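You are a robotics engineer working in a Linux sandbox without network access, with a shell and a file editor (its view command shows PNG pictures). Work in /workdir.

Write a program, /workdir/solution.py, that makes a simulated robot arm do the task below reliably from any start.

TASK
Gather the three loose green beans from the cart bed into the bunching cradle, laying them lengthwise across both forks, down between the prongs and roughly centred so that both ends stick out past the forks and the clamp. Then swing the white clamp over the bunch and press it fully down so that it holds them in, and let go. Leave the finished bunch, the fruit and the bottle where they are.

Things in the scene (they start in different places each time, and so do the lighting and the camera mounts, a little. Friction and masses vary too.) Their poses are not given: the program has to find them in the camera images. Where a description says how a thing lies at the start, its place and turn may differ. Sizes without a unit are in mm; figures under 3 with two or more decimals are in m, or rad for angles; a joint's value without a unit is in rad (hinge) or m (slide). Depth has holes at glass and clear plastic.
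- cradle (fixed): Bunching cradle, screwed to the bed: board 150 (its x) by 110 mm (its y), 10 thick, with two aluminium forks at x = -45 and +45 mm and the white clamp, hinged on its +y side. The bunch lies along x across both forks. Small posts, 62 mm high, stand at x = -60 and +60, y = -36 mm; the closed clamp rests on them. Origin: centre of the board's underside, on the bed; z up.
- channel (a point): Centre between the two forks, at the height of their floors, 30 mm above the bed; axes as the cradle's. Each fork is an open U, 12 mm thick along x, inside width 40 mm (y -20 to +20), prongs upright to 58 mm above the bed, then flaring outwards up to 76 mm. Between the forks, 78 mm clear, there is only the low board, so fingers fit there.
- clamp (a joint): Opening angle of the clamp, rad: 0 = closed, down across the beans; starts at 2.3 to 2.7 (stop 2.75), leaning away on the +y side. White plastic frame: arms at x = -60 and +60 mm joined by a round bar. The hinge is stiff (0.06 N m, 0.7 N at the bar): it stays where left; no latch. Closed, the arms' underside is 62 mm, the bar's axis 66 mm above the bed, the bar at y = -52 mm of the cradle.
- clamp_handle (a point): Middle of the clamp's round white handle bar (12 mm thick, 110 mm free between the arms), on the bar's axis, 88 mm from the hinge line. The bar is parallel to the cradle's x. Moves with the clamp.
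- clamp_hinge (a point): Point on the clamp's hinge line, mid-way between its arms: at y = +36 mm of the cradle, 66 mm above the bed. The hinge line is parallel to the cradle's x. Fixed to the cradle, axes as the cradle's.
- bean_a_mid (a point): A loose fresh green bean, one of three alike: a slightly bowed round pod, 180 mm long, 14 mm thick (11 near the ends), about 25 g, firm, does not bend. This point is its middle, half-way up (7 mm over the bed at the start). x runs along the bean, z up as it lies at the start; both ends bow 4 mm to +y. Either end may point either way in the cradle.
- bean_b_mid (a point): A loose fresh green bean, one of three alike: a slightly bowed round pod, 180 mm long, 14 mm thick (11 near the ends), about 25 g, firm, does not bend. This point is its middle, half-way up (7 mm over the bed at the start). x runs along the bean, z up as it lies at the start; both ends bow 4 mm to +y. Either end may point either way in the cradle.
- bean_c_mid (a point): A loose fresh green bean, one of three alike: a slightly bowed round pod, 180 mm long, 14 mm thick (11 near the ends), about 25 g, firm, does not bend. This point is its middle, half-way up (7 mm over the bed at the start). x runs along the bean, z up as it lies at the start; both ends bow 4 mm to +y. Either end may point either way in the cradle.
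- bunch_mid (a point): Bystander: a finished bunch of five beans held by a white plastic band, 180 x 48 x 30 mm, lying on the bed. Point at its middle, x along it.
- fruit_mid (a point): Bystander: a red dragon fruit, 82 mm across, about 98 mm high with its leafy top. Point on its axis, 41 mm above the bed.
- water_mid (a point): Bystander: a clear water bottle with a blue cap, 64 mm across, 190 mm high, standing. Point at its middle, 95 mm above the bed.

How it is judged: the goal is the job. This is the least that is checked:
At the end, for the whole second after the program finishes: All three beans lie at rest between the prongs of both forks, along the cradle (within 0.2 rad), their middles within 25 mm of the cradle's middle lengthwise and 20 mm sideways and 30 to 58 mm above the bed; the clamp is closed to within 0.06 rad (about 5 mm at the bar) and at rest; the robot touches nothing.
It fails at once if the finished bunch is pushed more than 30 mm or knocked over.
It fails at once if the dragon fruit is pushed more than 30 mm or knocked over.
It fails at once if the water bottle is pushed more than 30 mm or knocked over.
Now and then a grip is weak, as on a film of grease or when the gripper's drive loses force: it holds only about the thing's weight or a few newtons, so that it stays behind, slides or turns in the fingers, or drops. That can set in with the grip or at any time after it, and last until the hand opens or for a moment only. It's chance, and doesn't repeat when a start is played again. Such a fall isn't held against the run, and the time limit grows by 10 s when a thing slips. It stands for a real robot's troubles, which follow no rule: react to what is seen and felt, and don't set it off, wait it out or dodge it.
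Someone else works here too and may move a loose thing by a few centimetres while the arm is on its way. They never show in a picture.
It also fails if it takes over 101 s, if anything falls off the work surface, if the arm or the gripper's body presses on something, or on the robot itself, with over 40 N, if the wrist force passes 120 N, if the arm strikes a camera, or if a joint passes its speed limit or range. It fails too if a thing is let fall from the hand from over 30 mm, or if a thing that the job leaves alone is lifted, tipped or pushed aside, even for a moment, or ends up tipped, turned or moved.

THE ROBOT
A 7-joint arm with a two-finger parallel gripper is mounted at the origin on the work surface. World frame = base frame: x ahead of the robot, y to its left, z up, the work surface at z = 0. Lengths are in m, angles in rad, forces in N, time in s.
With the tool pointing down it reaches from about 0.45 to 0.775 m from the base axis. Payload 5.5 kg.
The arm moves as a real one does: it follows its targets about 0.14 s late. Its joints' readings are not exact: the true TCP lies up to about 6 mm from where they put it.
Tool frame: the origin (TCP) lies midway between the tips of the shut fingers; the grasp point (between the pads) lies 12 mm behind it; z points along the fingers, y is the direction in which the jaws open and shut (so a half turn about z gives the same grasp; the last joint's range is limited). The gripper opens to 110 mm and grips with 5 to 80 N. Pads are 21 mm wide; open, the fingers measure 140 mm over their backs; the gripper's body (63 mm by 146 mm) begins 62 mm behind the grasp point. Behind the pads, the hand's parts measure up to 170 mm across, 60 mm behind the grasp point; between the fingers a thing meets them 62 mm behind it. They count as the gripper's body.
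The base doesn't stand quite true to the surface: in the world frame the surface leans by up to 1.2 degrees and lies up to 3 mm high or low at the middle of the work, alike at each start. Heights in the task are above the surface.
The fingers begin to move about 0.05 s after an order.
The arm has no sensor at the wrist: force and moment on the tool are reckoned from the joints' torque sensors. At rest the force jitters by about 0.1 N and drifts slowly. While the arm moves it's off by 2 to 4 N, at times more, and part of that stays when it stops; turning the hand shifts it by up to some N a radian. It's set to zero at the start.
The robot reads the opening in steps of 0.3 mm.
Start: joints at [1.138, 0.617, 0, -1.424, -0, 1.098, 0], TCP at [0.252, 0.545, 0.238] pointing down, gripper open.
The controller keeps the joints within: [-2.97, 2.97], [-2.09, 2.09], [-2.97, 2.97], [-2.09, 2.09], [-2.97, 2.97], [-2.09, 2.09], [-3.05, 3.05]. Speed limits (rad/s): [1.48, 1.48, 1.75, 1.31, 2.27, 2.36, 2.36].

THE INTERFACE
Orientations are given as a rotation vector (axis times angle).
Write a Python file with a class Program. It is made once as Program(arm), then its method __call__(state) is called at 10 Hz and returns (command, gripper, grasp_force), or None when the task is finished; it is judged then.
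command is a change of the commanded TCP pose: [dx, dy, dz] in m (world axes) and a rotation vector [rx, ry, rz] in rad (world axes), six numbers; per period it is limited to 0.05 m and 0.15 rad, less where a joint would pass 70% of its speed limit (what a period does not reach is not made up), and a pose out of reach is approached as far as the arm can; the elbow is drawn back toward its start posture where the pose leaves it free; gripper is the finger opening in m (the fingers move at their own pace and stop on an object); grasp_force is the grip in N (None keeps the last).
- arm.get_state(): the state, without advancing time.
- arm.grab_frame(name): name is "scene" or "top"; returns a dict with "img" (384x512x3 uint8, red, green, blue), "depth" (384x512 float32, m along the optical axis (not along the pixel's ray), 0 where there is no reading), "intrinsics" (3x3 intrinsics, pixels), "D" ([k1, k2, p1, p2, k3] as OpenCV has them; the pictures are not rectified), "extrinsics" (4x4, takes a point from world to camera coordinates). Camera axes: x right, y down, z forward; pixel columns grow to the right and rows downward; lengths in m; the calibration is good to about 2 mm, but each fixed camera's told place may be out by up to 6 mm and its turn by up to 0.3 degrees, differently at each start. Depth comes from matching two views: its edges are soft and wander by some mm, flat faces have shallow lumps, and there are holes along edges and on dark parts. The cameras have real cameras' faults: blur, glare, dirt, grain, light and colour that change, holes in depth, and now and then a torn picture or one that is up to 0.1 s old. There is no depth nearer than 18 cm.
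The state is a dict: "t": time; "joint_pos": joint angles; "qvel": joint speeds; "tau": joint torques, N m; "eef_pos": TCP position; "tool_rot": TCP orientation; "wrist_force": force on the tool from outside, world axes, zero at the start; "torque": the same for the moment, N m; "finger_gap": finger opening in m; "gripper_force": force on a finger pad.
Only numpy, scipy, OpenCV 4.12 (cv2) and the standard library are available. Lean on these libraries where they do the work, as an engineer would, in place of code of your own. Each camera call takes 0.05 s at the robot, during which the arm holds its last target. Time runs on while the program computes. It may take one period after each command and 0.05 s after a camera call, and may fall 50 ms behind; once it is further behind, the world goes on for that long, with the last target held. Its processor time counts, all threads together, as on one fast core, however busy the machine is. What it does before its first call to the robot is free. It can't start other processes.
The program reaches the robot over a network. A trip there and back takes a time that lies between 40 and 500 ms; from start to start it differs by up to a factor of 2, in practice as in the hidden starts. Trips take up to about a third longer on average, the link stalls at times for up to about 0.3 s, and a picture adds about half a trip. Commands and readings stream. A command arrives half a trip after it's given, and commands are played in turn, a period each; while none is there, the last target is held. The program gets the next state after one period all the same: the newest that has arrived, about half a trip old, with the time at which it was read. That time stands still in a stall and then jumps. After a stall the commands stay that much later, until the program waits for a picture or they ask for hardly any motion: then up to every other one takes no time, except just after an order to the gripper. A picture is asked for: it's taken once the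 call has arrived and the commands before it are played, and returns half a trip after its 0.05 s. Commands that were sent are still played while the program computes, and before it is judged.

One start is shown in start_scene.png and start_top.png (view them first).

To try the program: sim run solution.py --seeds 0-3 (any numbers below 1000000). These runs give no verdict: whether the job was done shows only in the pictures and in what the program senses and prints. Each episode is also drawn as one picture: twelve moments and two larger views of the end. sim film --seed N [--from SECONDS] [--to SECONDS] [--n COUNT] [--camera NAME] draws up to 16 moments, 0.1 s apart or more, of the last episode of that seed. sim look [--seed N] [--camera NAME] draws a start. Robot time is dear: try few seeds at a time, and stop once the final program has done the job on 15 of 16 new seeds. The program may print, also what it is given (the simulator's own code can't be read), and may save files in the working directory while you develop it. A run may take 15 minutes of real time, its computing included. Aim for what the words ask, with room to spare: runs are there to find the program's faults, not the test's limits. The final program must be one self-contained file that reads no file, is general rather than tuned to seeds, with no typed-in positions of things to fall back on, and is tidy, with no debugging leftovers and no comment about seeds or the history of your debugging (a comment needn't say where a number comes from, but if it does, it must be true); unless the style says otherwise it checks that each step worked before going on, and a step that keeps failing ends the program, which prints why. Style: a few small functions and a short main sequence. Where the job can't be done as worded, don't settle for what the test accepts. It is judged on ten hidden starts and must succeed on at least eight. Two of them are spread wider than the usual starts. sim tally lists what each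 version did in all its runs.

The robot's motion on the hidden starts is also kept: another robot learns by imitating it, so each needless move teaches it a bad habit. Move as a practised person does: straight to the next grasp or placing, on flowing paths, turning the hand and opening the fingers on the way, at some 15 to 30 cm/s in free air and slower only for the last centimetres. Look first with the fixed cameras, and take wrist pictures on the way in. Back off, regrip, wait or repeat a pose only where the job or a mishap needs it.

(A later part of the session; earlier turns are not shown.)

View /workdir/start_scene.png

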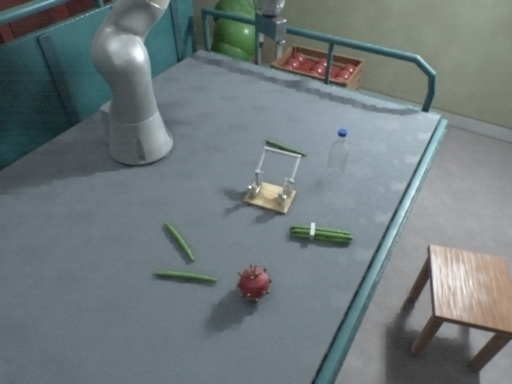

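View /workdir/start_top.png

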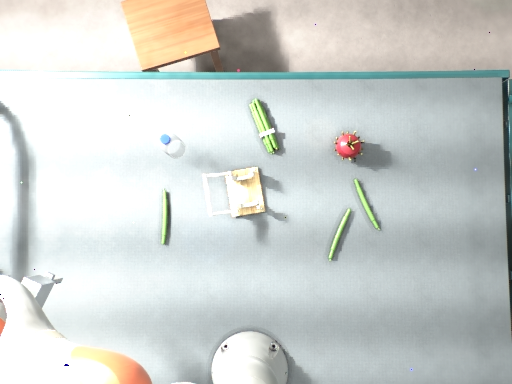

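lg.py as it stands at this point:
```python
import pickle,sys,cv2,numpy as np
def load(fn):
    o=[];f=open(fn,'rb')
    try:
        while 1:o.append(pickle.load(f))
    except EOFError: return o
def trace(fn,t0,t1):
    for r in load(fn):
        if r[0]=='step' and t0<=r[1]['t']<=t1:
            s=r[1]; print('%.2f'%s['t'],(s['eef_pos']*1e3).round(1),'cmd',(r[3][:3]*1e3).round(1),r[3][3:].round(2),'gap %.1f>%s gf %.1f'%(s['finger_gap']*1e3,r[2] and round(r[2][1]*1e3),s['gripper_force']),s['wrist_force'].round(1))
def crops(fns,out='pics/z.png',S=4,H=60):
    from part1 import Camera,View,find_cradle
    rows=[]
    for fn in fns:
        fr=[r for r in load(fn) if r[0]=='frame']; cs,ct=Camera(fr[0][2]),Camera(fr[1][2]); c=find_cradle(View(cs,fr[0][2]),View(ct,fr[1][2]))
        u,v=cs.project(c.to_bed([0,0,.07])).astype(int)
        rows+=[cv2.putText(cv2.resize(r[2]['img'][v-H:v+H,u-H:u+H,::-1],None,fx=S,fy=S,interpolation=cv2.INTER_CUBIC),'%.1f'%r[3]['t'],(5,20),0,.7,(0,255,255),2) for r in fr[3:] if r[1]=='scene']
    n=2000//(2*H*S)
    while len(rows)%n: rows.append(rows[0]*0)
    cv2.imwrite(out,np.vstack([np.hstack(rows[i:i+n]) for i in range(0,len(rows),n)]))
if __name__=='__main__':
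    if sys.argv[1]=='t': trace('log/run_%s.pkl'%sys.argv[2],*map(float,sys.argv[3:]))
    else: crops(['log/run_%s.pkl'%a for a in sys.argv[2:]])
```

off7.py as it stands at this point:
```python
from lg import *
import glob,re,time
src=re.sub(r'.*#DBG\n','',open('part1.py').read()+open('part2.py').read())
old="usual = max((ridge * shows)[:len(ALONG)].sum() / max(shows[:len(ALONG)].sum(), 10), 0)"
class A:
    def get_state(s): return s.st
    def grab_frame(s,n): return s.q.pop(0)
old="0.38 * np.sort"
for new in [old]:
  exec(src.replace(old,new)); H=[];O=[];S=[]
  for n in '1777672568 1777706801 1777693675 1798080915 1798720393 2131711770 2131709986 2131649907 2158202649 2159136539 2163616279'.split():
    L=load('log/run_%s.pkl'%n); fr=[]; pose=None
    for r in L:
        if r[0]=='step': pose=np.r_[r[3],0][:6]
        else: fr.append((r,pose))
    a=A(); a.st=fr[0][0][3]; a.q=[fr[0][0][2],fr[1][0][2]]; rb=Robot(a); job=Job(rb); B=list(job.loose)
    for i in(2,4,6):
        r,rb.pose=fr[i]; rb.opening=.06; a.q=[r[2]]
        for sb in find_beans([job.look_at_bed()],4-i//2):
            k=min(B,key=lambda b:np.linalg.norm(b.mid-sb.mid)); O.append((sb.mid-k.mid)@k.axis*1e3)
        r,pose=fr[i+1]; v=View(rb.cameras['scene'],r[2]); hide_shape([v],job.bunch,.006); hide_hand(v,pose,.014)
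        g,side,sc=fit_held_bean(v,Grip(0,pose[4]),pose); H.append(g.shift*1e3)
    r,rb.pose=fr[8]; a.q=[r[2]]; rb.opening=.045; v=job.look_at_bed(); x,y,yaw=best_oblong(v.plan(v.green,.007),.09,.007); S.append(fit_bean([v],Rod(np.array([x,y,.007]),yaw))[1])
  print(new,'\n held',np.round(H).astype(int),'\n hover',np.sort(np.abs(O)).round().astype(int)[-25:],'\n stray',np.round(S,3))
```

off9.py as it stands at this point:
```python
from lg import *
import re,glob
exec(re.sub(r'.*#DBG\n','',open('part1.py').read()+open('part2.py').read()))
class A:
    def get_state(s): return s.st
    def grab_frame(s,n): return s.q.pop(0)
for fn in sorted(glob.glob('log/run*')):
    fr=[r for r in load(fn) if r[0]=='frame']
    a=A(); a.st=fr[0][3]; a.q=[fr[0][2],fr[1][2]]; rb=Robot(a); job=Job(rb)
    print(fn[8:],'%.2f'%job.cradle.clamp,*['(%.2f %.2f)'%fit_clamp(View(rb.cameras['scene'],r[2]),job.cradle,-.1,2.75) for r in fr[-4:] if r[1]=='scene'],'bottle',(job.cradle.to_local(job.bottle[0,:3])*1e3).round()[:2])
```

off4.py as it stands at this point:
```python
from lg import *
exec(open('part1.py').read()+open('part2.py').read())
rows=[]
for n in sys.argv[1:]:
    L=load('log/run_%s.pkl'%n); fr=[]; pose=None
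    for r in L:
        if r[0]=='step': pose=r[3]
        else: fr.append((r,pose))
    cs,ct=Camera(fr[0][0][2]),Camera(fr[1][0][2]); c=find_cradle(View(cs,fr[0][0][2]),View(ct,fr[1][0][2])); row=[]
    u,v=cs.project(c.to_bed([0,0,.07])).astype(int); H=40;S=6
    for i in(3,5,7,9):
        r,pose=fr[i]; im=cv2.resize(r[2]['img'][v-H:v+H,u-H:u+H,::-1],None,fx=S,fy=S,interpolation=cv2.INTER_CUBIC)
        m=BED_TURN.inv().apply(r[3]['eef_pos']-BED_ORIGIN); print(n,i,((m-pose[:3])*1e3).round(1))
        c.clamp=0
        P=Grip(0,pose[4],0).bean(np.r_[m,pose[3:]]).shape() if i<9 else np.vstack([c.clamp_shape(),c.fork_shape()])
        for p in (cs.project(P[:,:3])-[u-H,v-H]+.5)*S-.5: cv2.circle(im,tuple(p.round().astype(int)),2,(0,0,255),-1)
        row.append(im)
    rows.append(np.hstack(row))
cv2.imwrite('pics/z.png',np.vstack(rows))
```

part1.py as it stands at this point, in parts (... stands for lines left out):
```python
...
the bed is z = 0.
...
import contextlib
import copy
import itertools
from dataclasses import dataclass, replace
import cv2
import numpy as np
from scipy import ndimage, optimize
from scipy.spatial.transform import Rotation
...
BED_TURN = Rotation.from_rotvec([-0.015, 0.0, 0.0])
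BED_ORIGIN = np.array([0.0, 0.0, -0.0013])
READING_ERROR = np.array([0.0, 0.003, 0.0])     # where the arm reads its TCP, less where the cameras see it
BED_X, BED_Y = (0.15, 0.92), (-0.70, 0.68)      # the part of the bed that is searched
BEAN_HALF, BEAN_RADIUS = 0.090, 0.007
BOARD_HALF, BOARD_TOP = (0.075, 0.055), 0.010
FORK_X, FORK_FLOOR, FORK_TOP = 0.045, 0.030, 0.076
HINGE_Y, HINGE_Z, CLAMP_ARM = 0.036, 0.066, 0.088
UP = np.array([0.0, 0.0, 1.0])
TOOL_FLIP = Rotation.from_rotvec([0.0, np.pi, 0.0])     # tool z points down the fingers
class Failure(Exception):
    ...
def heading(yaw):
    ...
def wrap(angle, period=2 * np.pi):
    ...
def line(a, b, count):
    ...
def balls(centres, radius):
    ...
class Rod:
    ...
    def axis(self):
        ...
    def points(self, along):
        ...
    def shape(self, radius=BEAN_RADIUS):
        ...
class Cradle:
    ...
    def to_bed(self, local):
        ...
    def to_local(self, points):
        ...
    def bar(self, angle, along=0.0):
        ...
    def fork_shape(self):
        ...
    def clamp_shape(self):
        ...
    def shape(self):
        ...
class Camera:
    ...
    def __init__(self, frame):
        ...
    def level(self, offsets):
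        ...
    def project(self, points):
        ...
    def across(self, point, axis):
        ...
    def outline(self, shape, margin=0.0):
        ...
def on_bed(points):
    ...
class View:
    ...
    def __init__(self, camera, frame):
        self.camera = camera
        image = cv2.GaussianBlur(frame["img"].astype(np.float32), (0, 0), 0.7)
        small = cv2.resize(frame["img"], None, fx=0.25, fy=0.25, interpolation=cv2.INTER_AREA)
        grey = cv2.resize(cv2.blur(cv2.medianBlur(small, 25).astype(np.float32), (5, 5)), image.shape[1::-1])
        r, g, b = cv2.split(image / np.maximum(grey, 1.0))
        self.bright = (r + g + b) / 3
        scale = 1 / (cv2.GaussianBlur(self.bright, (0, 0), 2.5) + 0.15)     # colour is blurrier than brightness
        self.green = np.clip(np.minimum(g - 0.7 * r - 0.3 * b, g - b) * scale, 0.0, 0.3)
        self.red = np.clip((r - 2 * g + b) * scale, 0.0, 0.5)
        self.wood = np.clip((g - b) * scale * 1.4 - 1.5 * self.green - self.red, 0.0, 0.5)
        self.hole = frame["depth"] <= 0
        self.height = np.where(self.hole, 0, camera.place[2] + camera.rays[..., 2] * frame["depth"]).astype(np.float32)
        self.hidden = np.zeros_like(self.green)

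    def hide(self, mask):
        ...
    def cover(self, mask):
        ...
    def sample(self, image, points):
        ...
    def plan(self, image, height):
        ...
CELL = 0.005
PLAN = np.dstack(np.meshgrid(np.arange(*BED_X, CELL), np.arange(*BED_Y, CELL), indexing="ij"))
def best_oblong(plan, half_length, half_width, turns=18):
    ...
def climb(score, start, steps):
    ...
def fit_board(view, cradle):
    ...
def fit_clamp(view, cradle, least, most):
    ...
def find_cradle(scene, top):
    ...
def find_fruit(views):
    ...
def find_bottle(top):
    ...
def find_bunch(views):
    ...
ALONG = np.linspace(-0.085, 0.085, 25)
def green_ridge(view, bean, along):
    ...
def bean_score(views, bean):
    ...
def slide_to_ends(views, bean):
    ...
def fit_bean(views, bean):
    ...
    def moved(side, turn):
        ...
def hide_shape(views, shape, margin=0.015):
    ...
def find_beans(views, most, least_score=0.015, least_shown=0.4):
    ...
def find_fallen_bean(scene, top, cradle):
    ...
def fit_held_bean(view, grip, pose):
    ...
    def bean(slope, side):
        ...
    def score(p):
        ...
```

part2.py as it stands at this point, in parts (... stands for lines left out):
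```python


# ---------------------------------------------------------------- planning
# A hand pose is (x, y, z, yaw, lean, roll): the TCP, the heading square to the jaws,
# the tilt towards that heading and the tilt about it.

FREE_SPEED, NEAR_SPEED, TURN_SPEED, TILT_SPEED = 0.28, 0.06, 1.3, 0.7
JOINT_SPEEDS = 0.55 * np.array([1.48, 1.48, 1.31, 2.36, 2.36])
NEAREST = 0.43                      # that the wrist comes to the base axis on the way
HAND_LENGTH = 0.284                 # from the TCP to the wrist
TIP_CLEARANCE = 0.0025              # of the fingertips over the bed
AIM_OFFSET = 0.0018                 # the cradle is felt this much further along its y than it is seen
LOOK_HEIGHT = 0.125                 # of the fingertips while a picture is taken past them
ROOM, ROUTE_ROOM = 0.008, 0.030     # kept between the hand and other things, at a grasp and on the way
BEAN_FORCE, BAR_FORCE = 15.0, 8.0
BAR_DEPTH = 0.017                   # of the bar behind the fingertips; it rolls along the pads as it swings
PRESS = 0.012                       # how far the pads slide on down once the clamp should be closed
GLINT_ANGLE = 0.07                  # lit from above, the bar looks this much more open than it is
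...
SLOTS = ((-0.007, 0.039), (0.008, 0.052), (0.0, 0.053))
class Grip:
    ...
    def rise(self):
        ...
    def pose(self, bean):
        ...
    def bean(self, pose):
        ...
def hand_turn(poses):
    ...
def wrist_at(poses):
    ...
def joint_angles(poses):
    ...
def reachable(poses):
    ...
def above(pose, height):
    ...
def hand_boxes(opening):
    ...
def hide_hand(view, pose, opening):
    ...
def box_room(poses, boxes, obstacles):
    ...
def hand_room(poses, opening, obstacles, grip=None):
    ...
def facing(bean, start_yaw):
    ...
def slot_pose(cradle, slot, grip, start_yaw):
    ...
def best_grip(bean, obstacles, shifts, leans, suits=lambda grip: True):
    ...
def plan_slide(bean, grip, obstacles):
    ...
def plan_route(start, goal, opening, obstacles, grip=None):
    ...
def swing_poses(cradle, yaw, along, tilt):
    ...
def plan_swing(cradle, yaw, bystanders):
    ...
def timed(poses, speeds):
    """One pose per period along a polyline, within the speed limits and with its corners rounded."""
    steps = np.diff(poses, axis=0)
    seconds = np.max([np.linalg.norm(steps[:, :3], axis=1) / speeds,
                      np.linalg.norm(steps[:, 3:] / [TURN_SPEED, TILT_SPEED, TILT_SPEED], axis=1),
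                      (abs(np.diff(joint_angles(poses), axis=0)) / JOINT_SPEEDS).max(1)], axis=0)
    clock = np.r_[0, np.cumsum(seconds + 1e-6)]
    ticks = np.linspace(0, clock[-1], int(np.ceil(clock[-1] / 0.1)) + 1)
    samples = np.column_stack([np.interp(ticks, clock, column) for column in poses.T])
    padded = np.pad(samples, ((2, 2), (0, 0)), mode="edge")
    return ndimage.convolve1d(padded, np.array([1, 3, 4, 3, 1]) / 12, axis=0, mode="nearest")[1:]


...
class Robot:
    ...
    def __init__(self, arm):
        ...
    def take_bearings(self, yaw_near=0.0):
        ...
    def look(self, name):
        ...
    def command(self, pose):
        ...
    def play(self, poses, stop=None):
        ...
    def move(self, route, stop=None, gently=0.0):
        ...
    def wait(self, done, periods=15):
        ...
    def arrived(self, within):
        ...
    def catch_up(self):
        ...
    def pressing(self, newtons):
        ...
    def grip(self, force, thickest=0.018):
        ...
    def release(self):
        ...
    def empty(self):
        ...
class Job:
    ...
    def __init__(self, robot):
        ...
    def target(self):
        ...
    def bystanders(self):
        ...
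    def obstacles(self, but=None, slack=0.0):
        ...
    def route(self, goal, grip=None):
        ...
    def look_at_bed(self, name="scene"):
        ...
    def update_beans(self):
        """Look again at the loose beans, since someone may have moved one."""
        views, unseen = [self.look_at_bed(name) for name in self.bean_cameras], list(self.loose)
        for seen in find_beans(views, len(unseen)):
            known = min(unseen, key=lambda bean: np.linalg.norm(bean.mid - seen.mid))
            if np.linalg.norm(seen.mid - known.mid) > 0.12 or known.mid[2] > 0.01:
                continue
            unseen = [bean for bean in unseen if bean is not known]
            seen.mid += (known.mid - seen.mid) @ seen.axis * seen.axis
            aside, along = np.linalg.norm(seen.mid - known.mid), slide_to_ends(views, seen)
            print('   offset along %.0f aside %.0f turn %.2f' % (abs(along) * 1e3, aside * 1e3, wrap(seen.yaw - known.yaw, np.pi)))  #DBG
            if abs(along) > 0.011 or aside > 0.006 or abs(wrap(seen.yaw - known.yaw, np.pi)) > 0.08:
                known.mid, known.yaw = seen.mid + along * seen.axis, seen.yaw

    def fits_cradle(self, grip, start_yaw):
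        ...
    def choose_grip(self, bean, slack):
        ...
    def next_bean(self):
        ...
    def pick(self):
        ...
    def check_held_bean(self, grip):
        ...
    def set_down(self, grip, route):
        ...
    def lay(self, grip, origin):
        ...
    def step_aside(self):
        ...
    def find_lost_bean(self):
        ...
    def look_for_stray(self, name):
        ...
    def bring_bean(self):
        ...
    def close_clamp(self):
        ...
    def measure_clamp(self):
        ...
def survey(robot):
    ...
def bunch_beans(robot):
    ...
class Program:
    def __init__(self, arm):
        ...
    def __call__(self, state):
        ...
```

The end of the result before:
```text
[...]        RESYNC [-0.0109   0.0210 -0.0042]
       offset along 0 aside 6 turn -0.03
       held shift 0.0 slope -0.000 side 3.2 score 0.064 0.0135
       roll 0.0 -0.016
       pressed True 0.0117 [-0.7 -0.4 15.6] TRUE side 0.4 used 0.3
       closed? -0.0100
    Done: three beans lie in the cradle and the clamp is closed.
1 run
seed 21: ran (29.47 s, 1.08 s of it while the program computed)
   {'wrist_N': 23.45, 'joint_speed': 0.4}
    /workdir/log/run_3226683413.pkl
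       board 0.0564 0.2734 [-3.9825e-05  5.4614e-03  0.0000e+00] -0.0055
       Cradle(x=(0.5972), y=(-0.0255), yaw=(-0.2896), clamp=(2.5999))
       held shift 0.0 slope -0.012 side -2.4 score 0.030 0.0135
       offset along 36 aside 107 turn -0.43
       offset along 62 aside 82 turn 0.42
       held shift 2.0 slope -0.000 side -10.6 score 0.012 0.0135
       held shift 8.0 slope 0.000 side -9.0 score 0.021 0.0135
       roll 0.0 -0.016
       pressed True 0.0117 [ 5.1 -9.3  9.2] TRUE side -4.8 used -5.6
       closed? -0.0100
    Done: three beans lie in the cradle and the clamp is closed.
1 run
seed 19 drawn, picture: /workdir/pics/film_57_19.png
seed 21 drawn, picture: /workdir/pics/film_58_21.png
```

```bash
cd /workdir; sed -n '/seed 21: ran/,$p' out.txt | cut -c1-120 | head -42; cat > off11.py <<'E'
from lg import *
import re
exec(re.sub(r'.*#DBG\n','',open('part1.py').read()+open('part2.py').read()))
class A:
    def get_state(s): return s.st
    def grab_frame(s,n): return s.q.pop(0)
L=load('log/run_3226683413.pkl'); fr=[]; pose=None
for r in L:
    if r[0]=='step': pose=r[3]
    else: fr.append((r,pose))
a=A(); a.st=fr[0][0][3]; a.q=[fr[0][0][2],fr[1][0][2]]; rb=Robot(a); job=Job(rb); row=[]
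for i in(5,6,8,9):
    r,rb.pose=fr[i]; rb.opening=.06; a.q=[r[2]]; v=job.look_at_bed(r[1])
    row.append(np.vstack([r[2]['img'][:,:,::-1],np.dstack([v.hidden*120,v.green/.15*255,v.green*0]).clip(0,255).astype(np.uint8)]))
cv2.imwrite('pics/z.png',np.hstack(row))
E
python3 off11.py
```

View /workdir/pics/z.png

```text
seed 21: ran (29.47 s, 1.08 s of it while the program computed)
  peaks (forces smoothed over 0.04 s; joint_speed as a share of its limit): {'wrist_N': 23.45, 'joint_speed': 0.4}
  printed:
    /workdir/log/run_3226683413.pkl
    0.1 look scene
    0.3 look top
       board 0.05646606907248497 0.27343496680259705 [-3.98252067e-05  5.46146744e-03  0.00000000e+00] -0.00553593528327
       bean? [ 0.454 -0.27 ] 1.85 0.347
       bean? [ 0.572 -0.181] 0.1 0.295
       bean? [0.514 0.307] 0.39 0.278
       Cradle(x=np.float64(0.5972093277615093), y=np.float64(-0.025586601611082296), yaw=np.float64(-0.2896401812529348)
       Grip(shift=0, lean=0, opening=0.06) [0.514 0.307 0.002 0.393 0.    0.   ] None
    2.6 look scene
    2.8 look top
       bean? [ 0.454 -0.27 ] 1.85 0.344
       bean? [ 0.572 -0.182] 0.1 0.311
       bean? [0.509 0.301] 0.4 0.082
       offset along 0 aside 0 turn 0.00
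       offset along 0 aside 0 turn 0.00
       offset along 6 aside 4 turn 0.01
       Grip(shift=0, lean=0, opening=0.06) [0.514 0.307 0.002 0.393 0.    0.   ] None
    6.6 look scene
       held shift 0.0 slope -0.012 side -2.4 score 0.030 0.013515000000000001
       Grip(shift=0, lean=0, opening=0.06) [ 0.572 -0.181  0.002  0.098  0.     0.   ] None
    9.3 look scene
    9.5 look top
       bean? [ 0.455 -0.275] 1.82 0.095
       bean? [ 0.64  -0.092] 2.81 0.06
       offset along 4 aside 0 turn -0.03
       offset along 36 aside 107 turn -0.43
       Grip(shift=0, lean=0, opening=0.06) [ 0.454 -0.27   0.002 -1.29   0.     0.   ] None
    11.3 look scene
    11.5 look top
       bean? [ 0.572 -0.181] 0.1 0.306
       bean? [ 0.453 -0.266] 1.87 0.273
       offset along 62 aside 82 turn 0.42
       offset along 2 aside 0 turn 0.01
       Grip(shift=0, lean=0, opening=0.06) [ 0.454 -0.27   0.002 -1.29   0.     0.   ] None
    14.9 look scene
       held shift 2.0 slope -0.000 side -10.6 score 0.012 0.013515000000000001
       Grip(shift=0, lean=0, opening=0.06) [ 0.587 -0.18   0.002  0.096  0.     0.   ] None
    17.5 look scene
```

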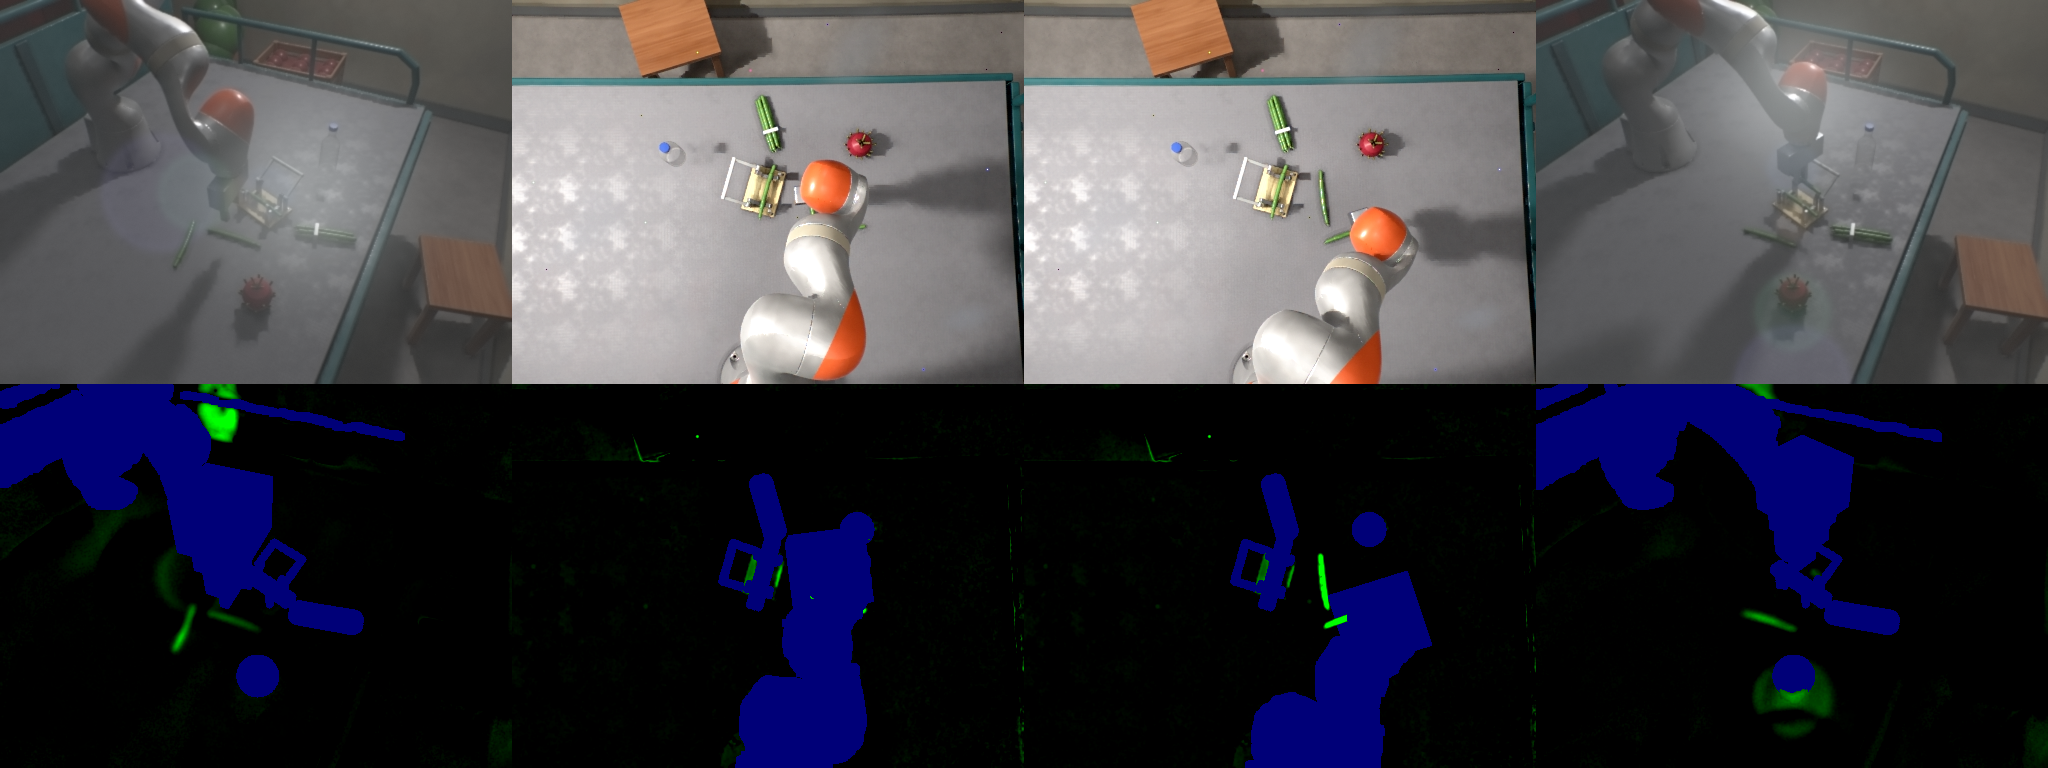

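```bash
cd /workdir; python3 - <<'E'
def R(a,b):
    global s
    assert a in s,a
    s=s.replace(a,b)
def cut(a,b,new):
    global s
    i=s.index(a); j=s.index(b,i); s=s[:i]+new+s[j:]
s=open('part1.py').read()
R("np.clip(np.minimum(g - 0.7 * r - 0.3 * b, g - b) * scale, 0.0, 0.3)","np.clip(np.min([g - 0.7 * r - 0.3 * b, g - b, 2 * (g - r) + 0.02], axis=0) * scale, 0.0, 0.3)")
open('part1.py','w').write(s)
s=open('part2.py').read()
R("known.mid) > 0.12 or","known.mid) > 0.08 or")
cut("    seconds = np.max([","    clock =",'''    joints = (abs(np.diff(joint_angles(poses), axis=0)) / JOINT_SPEEDS).max(1)
    tilting = np.hypot(*steps[:, 4:].T) / TILT_SPEED        # swings the elbow out, on top of the rest
    seconds = np.max([np.linalg.norm(steps[:, :3], axis=1) / speeds, abs(steps[:, 3]) / TURN_SPEED, joints + tilting], 0)
''')
R("0.28, 0.06, 1.3, 0.7","0.28, 0.06, 1.3, 0.6")
open('part2.py','w').write(s)
E
cat >> off11.py <<'E'
a.q=[fr[0][0][2],fr[1][0][2]]; rb=Robot(a); job=Job(rb); job.loose=job.loose[:2]; print(job.loose); rb.pose=fr[5][1]; a.q=[fr[5][0][2],fr[6][0][2]]; rb.opening=.06
print(find_beans([job.look_at_bed(n) for n in('scene','top')],2))
E
python3 off11.py; python3 off7.py; python3 off10.py | sed 's/\[[^]]*0\. *\]//' | cut -c1-125; python3 off9.py | grep -o '(0\.[01]. [0-9.]*) bottle' | cut -c2-5 | sort | uniq -c
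```

```text
[Rod(mid=array([ 0.45395179, -0.27038152,  0.007     ]), yaw=np.float64(1.851852896035315), slope=0.0), Rod(mid=array([ 0.57226963, -0.18137611,  0.007     ]), yaw=np.float64(0.09774073274032649), slope=0.0)]
[Rod(mid=array([ 0.45495976, -0.27498441,  0.007     ]), yaw=np.float64(1.8223954774147286), slope=0.0), Rod(mid=array([ 0.56999357, -0.17774251,  0.007     ]), yaw=np.float64(0.05175281763076782), slope=0.0)]
0.38 * np.sort 
 held [ -2  24  -2   0   6   2   4   0  10   4 -10  12  -2   0  -4   2   0   0
   4 -10   2  -2   0   0  -2   0  -2  -8   2   0   2   0   4] 
 hover [ 3  3  3  3  3  3  4  4  4  4  4  4  4  5  5  5  6  6 15 16 20 20 21 24
 24] 
 stray [0.003 0.003 0.003 0.007 0.003 0.007 0.008 0.005 0.002 0.003 0.004]
run_2816919320.pkl    board 0.104 0.228  -0.000 0.674 0.038 -0.11 2.60 [0.097, 0.08, 0.034] noise 0.007 [ 0.745 -0.29 ]
run_2917572424.pkl    board 0.155 0.424  -0.004 0.446 -0.071 -0.30 2.42 [0.147, 0.111, 0.047] noise 0.006 [ 0.685 -0.275]
run_2917584607.pkl    board 0.158 0.285  -0.002 0.433 0.100 0.01 2.47 [0.153, 0.103, 0.045] noise 0.008 [ 0.685 -0.31 ]
run_2917585969.pkl    board 0.129 0.230  -0.002 0.546 -0.017 -0.09 2.40 [0.118, 0.098, 0.045] noise 0.003 [ 0.7  -0.35]
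run_2917611419.pkl    board 0.150 0.210  0.002 0.592 0.057 -0.29 2.60 [0.163, 0.142, 0.063] noise 0.014 [ 0.765 -0.305]
run_2943015179.pkl    board 0.148 0.250  -0.004 0.562 -0.044 0.10 2.52 [0.12, 0.123, 0.058] noise 0.007 [ 0.735 -0.355]
run_2943019428.pkl    board 0.056 0.295  -0.005 0.597 -0.026 -0.29 2.60 [0.06, 0.028, 0.019] noise 0.007 [ 0.735 -0.33 ]
run_2943616035.pkl    board 0.145 0.217  0.002 0.646 0.056 -0.27 2.61 [0.126, 0.125, 0.073] noise 0.005 [ 0.725 -0.3  ]
run_2947789225.pkl    board 0.172 0.381  0.012 0.475 -0.088 0.01 2.55 [0.131, 0.101, 0.046] noise 0.008 [ 0.74  -0.315]
0    board 0.153 0.419  -0.000 0.634 0.059 0.32 2.43 [0.129, 0.123, 0.061] noise 0.007 [ 0.75 -0.25]
1    board 0.129 0.130  0.011 0.646 0.032 -0.35 2.63 [0.126, 0.085, 0.033] noise 0.006 [ 0.74 -0.27]
2    board 0.105 0.216  -0.001 0.547 0.007 0.06 2.33 [0.109, 0.081, 0.051] noise 0.008 [ 0.71  -0.345]
3    board 0.171 0.462  -0.003 0.620 -0.005 -0.28 2.56 [0.127, 0.107, 0.075] noise 0.006 [ 0.74 -0.33]
4    board 0.169 0.311  -0.002 0.653 -0.044 -0.15 2.35 [0.155, 0.127, 0.06] noise 0.005 [ 0.735 -0.3  ]
5    board 0.201 0.355  -0.005 0.649 -0.120 -0.30 2.57 [0.125, 0.135, 0.048] noise 0.007 [ 0.725 -0.305]
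6    board 0.121 0.201  0.002 0.562 0.112 -0.19 2.43 [0.108, 0.101, 0.03] noise 0.010 [ 0.69  -0.265]
7    board 0.124 0.444  -0.005 0.562 0.029 0.20 2.71 [0.12, 0.098, 0.025] noise 0.005 [ 0.705 -0.34 ]
8    board 0.123 0.354  4.828e-05 0.487 0.044 -0.09 2.69 [0.091, 0.08, 0.06] noise 0.010 [ 0.745 -0.335]
9    board 0.166 0.092  -0.012 0.652 -0.075 0.19 2.63 [0.143, 0.108, 0.05] noise 0.007 [ 0.745 -0.27 ]
9    board 0.166 0.044  -0.003 0.647 -0.076 0.19 2.61 [0.127, 0.101, 0.045] noise 0.013 [ 0.745 -0.275]
9    board 0.166 0.061  -0.006 0.647 -0.076 0.20 2.56 [0.138, 0.1, 0.048] noise 0.009 [ 0.745 -0.27 ]
10    board 0.157 0.102  -0.000 0.662 0.073 -0.25 2.50 [0.119, 0.101, 0.049] noise 0.011 [ 0.74 -0.26]
11    board 0.121 0.018  0.135 0.502 0.082 -0.33 2.40 [0.107, 0.072, 0.056] noise 0.006 [ 0.725 -0.33 ]
11    board 0.120 0.016  0.003 0.502 0.083 -0.33 2.36 [0.077, 0.109, 0.056] noise 0.006 [ 0.725 -0.33 ]
11    board 0.119 0.042  -0.014 0.502 0.082 -0.33 2.41 [0.106, 0.077, 0.058] noise 0.005 [ 0.725 -0.325]
12    board 0.133 0.205  0.002 0.625 0.087 -0.22 2.42 [0.129, 0.111, 0.078] noise 0.004 [ 0.76  -0.265]
13    board 0.169 0.361  -0.000 0.643 0.039 -0.17 2.33 [0.141, 0.096, 0.065] noise 0.006 [ 0.72 -0.3 ]
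14    board 0.156 0.367  0.002 0.505 -0.101 0.25 2.57 [0.125, 0.137, 0.074] noise 0.008 [ 0.75  -0.335]
15    board 0.124 0.238  -0.003 0.659 0.037 -0.32 2.53 [0.148, 0.105, 0.045] noise 0.002 [ 0.745 -0.24 ]
      3 0.05
      9 0.06
     10 0.07
      4 0.08
      2 0.09
      2 0.10
```

```bash
cd /workdir; cat part1.py part2.py | grep -v '#DBG' > solution.py; awk 'length>120' solution.py; sim run solution.py --seeds 100-107 | tee f1.txt | sed 's/peaks (.*limit)://' | grep -v printed
cat > ends.py <<'E'
import sys,re,cv2,numpy as np
fs=[m for f in sys.argv[1:] for m in re.findall(r'seed (\d+) drawn, picture: (\S+)',open(f).read())]; T=[]
for n,f in fs:
    im=cv2.imread(f); a,b=im[0:225,0:300],im[450:675,900:1200]
    big=im[675:,600:]; crop=cv2.resize(big[150:370,240:470],None,fx=2.15,fy=2.15,interpolation=cv2.INTER_CUBIC)
    d=cv2.resize(np.clip(cv2.absdiff(a,b).astype(int)*4,0,255).astype(np.uint8)[65:195,115:251],crop.shape[1::-1])
    T.append(cv2.putText(np.hstack([crop,d]),n,(5,22),0,.8,(0,255,255),2))
cv2.imwrite('pics/z.png',np.vstack([np.hstack(T[i:i+2]) for i in range(0,len(T)-1,2)]))
E
python3 ends.py f1.txt
```

View /workdir/pics/z.png

```text
    seconds = np.max([np.linalg.norm(steps[:, :3], axis=1) / speeds, abs(steps[:, 3]) / TURN_SPEED, joints + tilting], 0)
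seed 100: ran (29.0 s, 0.84 s of it while the program computed)
   {'wrist_N': 24.14, 'joint_speed': 0.5}
    Done: three beans lie in the cradle and the clamp is closed.
seed 101: ran (31.85 s, 0.9 s of it while the program computed)
   {'wrist_N': 17.91, 'joint_speed': 0.5}
    Done: three beans lie in the cradle and the clamp is closed.
seed 102: ran (31.07 s, 0.85 s of it while the program computed)
   {'wrist_N': 20.91, 'joint_speed': 0.48}; upsets: ['bean_a was moved 26 mm at 8.0 s']
    Done: three beans lie in the cradle and the clamp is closed.
seed 103: ran (32.52 s, 0.83 s of it while the program computed)
   {'wrist_N': 22.65, 'joint_speed': 0.41}; upsets: ['bean_a was moved 18 mm at 9.8 s']
    Done: three beans lie in the cradle and the clamp is closed.
seed 104: ran (31.66 s, 0.83 s of it while the program computed)
   {'wrist_N': 15.68, 'joint_speed': 0.49}
    Done: three beans lie in the cradle and the clamp is closed.
seed 105: ran (31.09 s, 0.83 s of it while the program computed)
   {'wrist_N': 39.83, 'joint_speed': 0.48}; upsets: ['bean_a was moved 29 mm at 9.1 s']
    Done: three beans lie in the cradle and the clamp is closed.
seed 106: ran (29.4 s, 0.84 s of it while the program computed)
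   {'wrist_N': 22.83, 'joint_speed': 0.49}
    Done: three beans lie in the cradle and the clamp is closed.
seed 107: ran (29.47 s, 0.82 s of it while the program computed)
   {'wrist_N': 22.66, 'joint_speed': 0.36}
    Done: three beans lie in the cradle and the clamp is closed.
seed 100 drawn, picture: /workdir/pics/film_66_100.png
seed 101 drawn, picture: /workdir/pics/film_66_101.png
seed 102 drawn, picture: /workdir/pics/film_66_102.png
seed 103 drawn, picture: /workdir/pics/film_66_103.png
seed 104 drawn, picture: /workdir/pics/film_66_104.png
seed 105 drawn, picture: /workdir/pics/film_66_105.png
seed 106 drawn, picture: /workdir/pics/film_66_106.png
seed 107 drawn, picture: /workdir/pics/film_66_107.png
8 run
```

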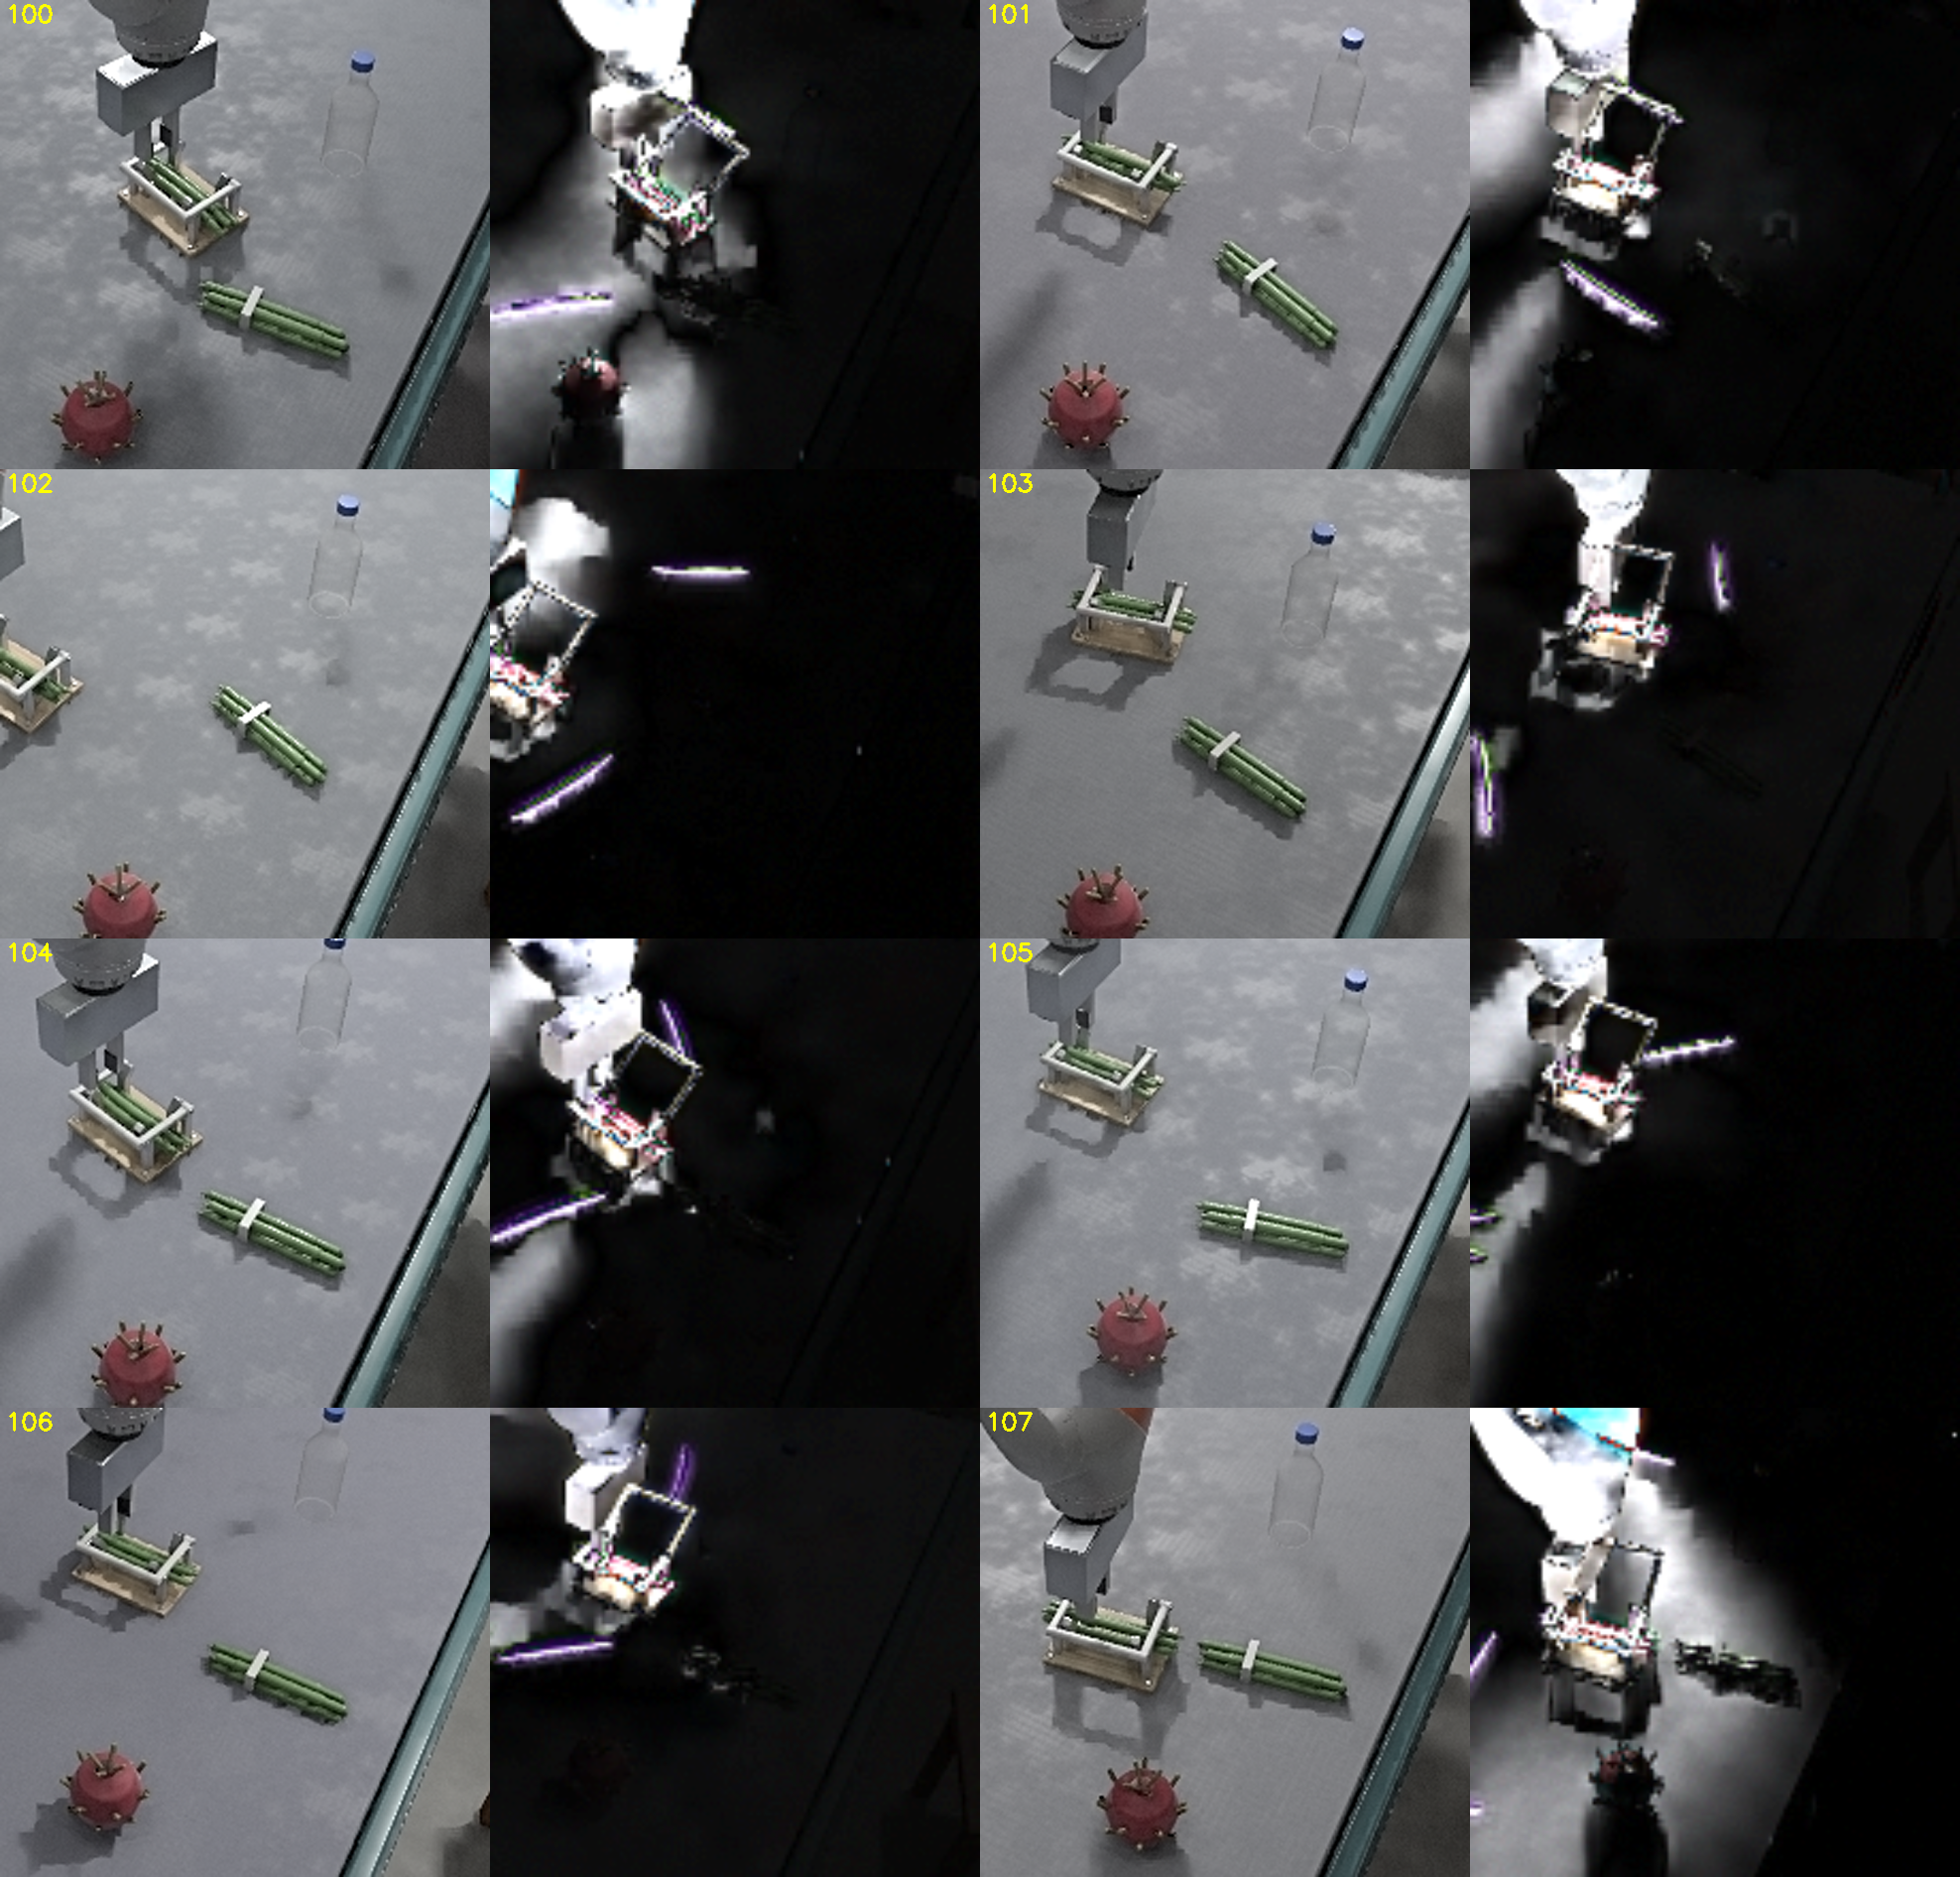

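```bash
cd /workdir && cat f1.txt | tail -70; sim run solution.py --seeds 108-115 | tee f2.txt
```

View /workdir/pics/film_66_102.png

```text
seed 100: ran (29.0 s, 0.84 s of it while the program computed)
  peaks (forces smoothed over 0.04 s; joint_speed as a share of its limit): {'wrist_N': 24.14, 'joint_speed': 0.5}
  printed:
    Done: three beans lie in the cradle and the clamp is closed.
seed 101: ran (31.85 s, 0.9 s of it while the program computed)
  peaks (forces smoothed over 0.04 s; joint_speed as a share of its limit): {'wrist_N': 17.91, 'joint_speed': 0.5}
  printed:
    Done: three beans lie in the cradle and the clamp is closed.
seed 102: ran (31.07 s, 0.85 s of it while the program computed)
  peaks (forces smoothed over 0.04 s; joint_speed as a share of its limit): {'wrist_N': 20.91, 'joint_speed': 0.48}; upsets: ['bean_a was moved 26 mm at 8.0 s']
  printed:
    Done: three beans lie in the cradle and the clamp is closed.
seed 103: ran (32.52 s, 0.83 s of it while the program computed)
  peaks (forces smoothed over 0.04 s; joint_speed as a share of its limit): {'wrist_N': 22.65, 'joint_speed': 0.41}; upsets: ['bean_a was moved 18 mm at 9.8 s']
  printed:
    Done: three beans lie in the cradle and the clamp is closed.
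seed 104: ran (31.66 s, 0.83 s of it while the program computed)
  peaks (forces smoothed over 0.04 s; joint_speed as a share of its limit): {'wrist_N': 15.68, 'joint_speed': 0.49}
  printed:
    Done: three beans lie in the cradle and the clamp is closed.
seed 105: ran (31.09 s, 0.83 s of it while the program computed)
  peaks (forces smoothed over 0.04 s; joint_speed as a share of its limit): {'wrist_N': 39.83, 'joint_speed': 0.48}; upsets: ['bean_a was moved 29 mm at 9.1 s']
  printed:
    Done: three beans lie in the cradle and the clamp is closed.
seed 106: ran (29.4 s, 0.84 s of it while the program computed)
  peaks (forces smoothed over 0.04 s; joint_speed as a share of its limit): {'wrist_N': 22.83, 'joint_speed': 0.49}
  printed:
    Done: three beans lie in the cradle and the clamp is closed.
seed 107: ran (29.47 s, 0.82 s of it while the program computed)
  peaks (forces smoothed over 0.04 s; joint_speed as a share of its limit): {'wrist_N': 22.66, 'joint_speed': 0.36}
  printed:
    Done: three beans lie in the cradle and the clamp is closed.
seed 100 drawn, picture: /workdir/pics/film_66_100.png
seed 101 drawn, picture: /workdir/pics/film_66_101.png
seed 102 drawn, picture: /workdir/pics/film_66_102.png
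seed 103 drawn, picture: /workdir/pics/film_66_103.png
seed 104 drawn, picture: /workdir/pics/film_66_104.png
seed 105 drawn, picture: /workdir/pics/film_66_105.png
seed 106 drawn, picture: /workdir/pics/film_66_106.png
seed 107 drawn, picture: /workdir/pics/film_66_107.png
8 run
seed 108: ran (32.47 s, 0.97 s of it while the program computed)
  peaks (forces smoothed over 0.04 s; joint_speed as a share of its limit): {'wrist_N': 17.41, 'joint_speed': 0.48}; upsets: ['bean_a was moved 27 mm at 1.6 s']
  printed:
    A bean was missed or slipped; looking for it.
    Done: three beans lie in the cradle and the clamp is closed.
seed 109: ran (29.4 s, 0.82 s of it while the program computed)
  peaks (forces smoothed over 0.04 s; joint_speed as a share of its limit): {'wrist_N': 23.23, 'joint_speed': 0.49}
  printed:
    Done: three beans lie in the cradle and the clamp is closed.
seed 110: ran (30.4 s, 0.88 s of it while the program computed)
  peaks (forces smoothed over 0.04 s; joint_speed as a share of its limit): {'wrist_N': 15.41, 'joint_speed': 0.52}
  printed:
    Done: three beans lie in the cradle and the clamp is closed.
seed 111: ran (33.63 s, 0.91 s of it while the program computed)
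  peaks (forces smoothed over 0.04 s; joint_speed as a share of its limit): {'wrist_N': 22.92, 'joint_speed': 0.52}
  printed:
    A bean was missed or slipped; looking for it.
    Done: three beans lie in the cradle and the clamp is closed.
seed 112: ran (32.97 s, 0.82 s of it while the program computed)
  peaks (forces smoothed over 0.04 s; joint_speed as a share of its limit): {'wrist_N': 17.2, 'joint_speed': 0.47}
  printed:
    Done: three beans lie in the cradle and the clamp is closed.
seed 113: ran (33.95 s, 0.93 s of it while the program computed)
  peaks (forces smoothed over 0.04 s; joint_speed as a share of its limit): {'wrist_N': 23.75, 'joint_speed': 0.52}
  printed:
    A bean was missed or slipped; looking for it.
    Done: three beans lie in the cradle and the clamp is closed.
seed 114: ran (29.66 s, 0.82 s of it while the program computed)
  peaks (forces smoothed over 0.04 s; joint_speed as a share of its limit): {'wrist_N': 23.12, 'joint_speed': 0.5}
  printed:
    Done: three beans lie in the cradle and the clamp is closed.
seed 115: ran (18.79 s, 0.72 s of it while the program computed)
  peaks (forces smoothed over 0.04 s; joint_speed as a share of its limit): {'wrist_N': 3.09, 'joint_speed': 0.5}
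  printed:
    Stopped: there is no room to grip a bean without touching something else
seed 108 drawn, picture: /workdir/pics/film_74_108.png
seed 109 drawn, picture: /workdir/pics/film_74_109.png
seed 110 drawn, picture: /workdir/pics/film_74_110.png
seed 111 drawn, picture: /workdir/pics/film_74_111.png
seed 112 drawn, picture: /workdir/pics/film_74_112.png
seed 113 drawn, picture: /workdir/pics/film_74_113.png
seed 114 drawn, picture: /workdir/pics/film_74_114.png
seed 115 drawn, picture: /workdir/pics/film_74_115.png
8 run
```

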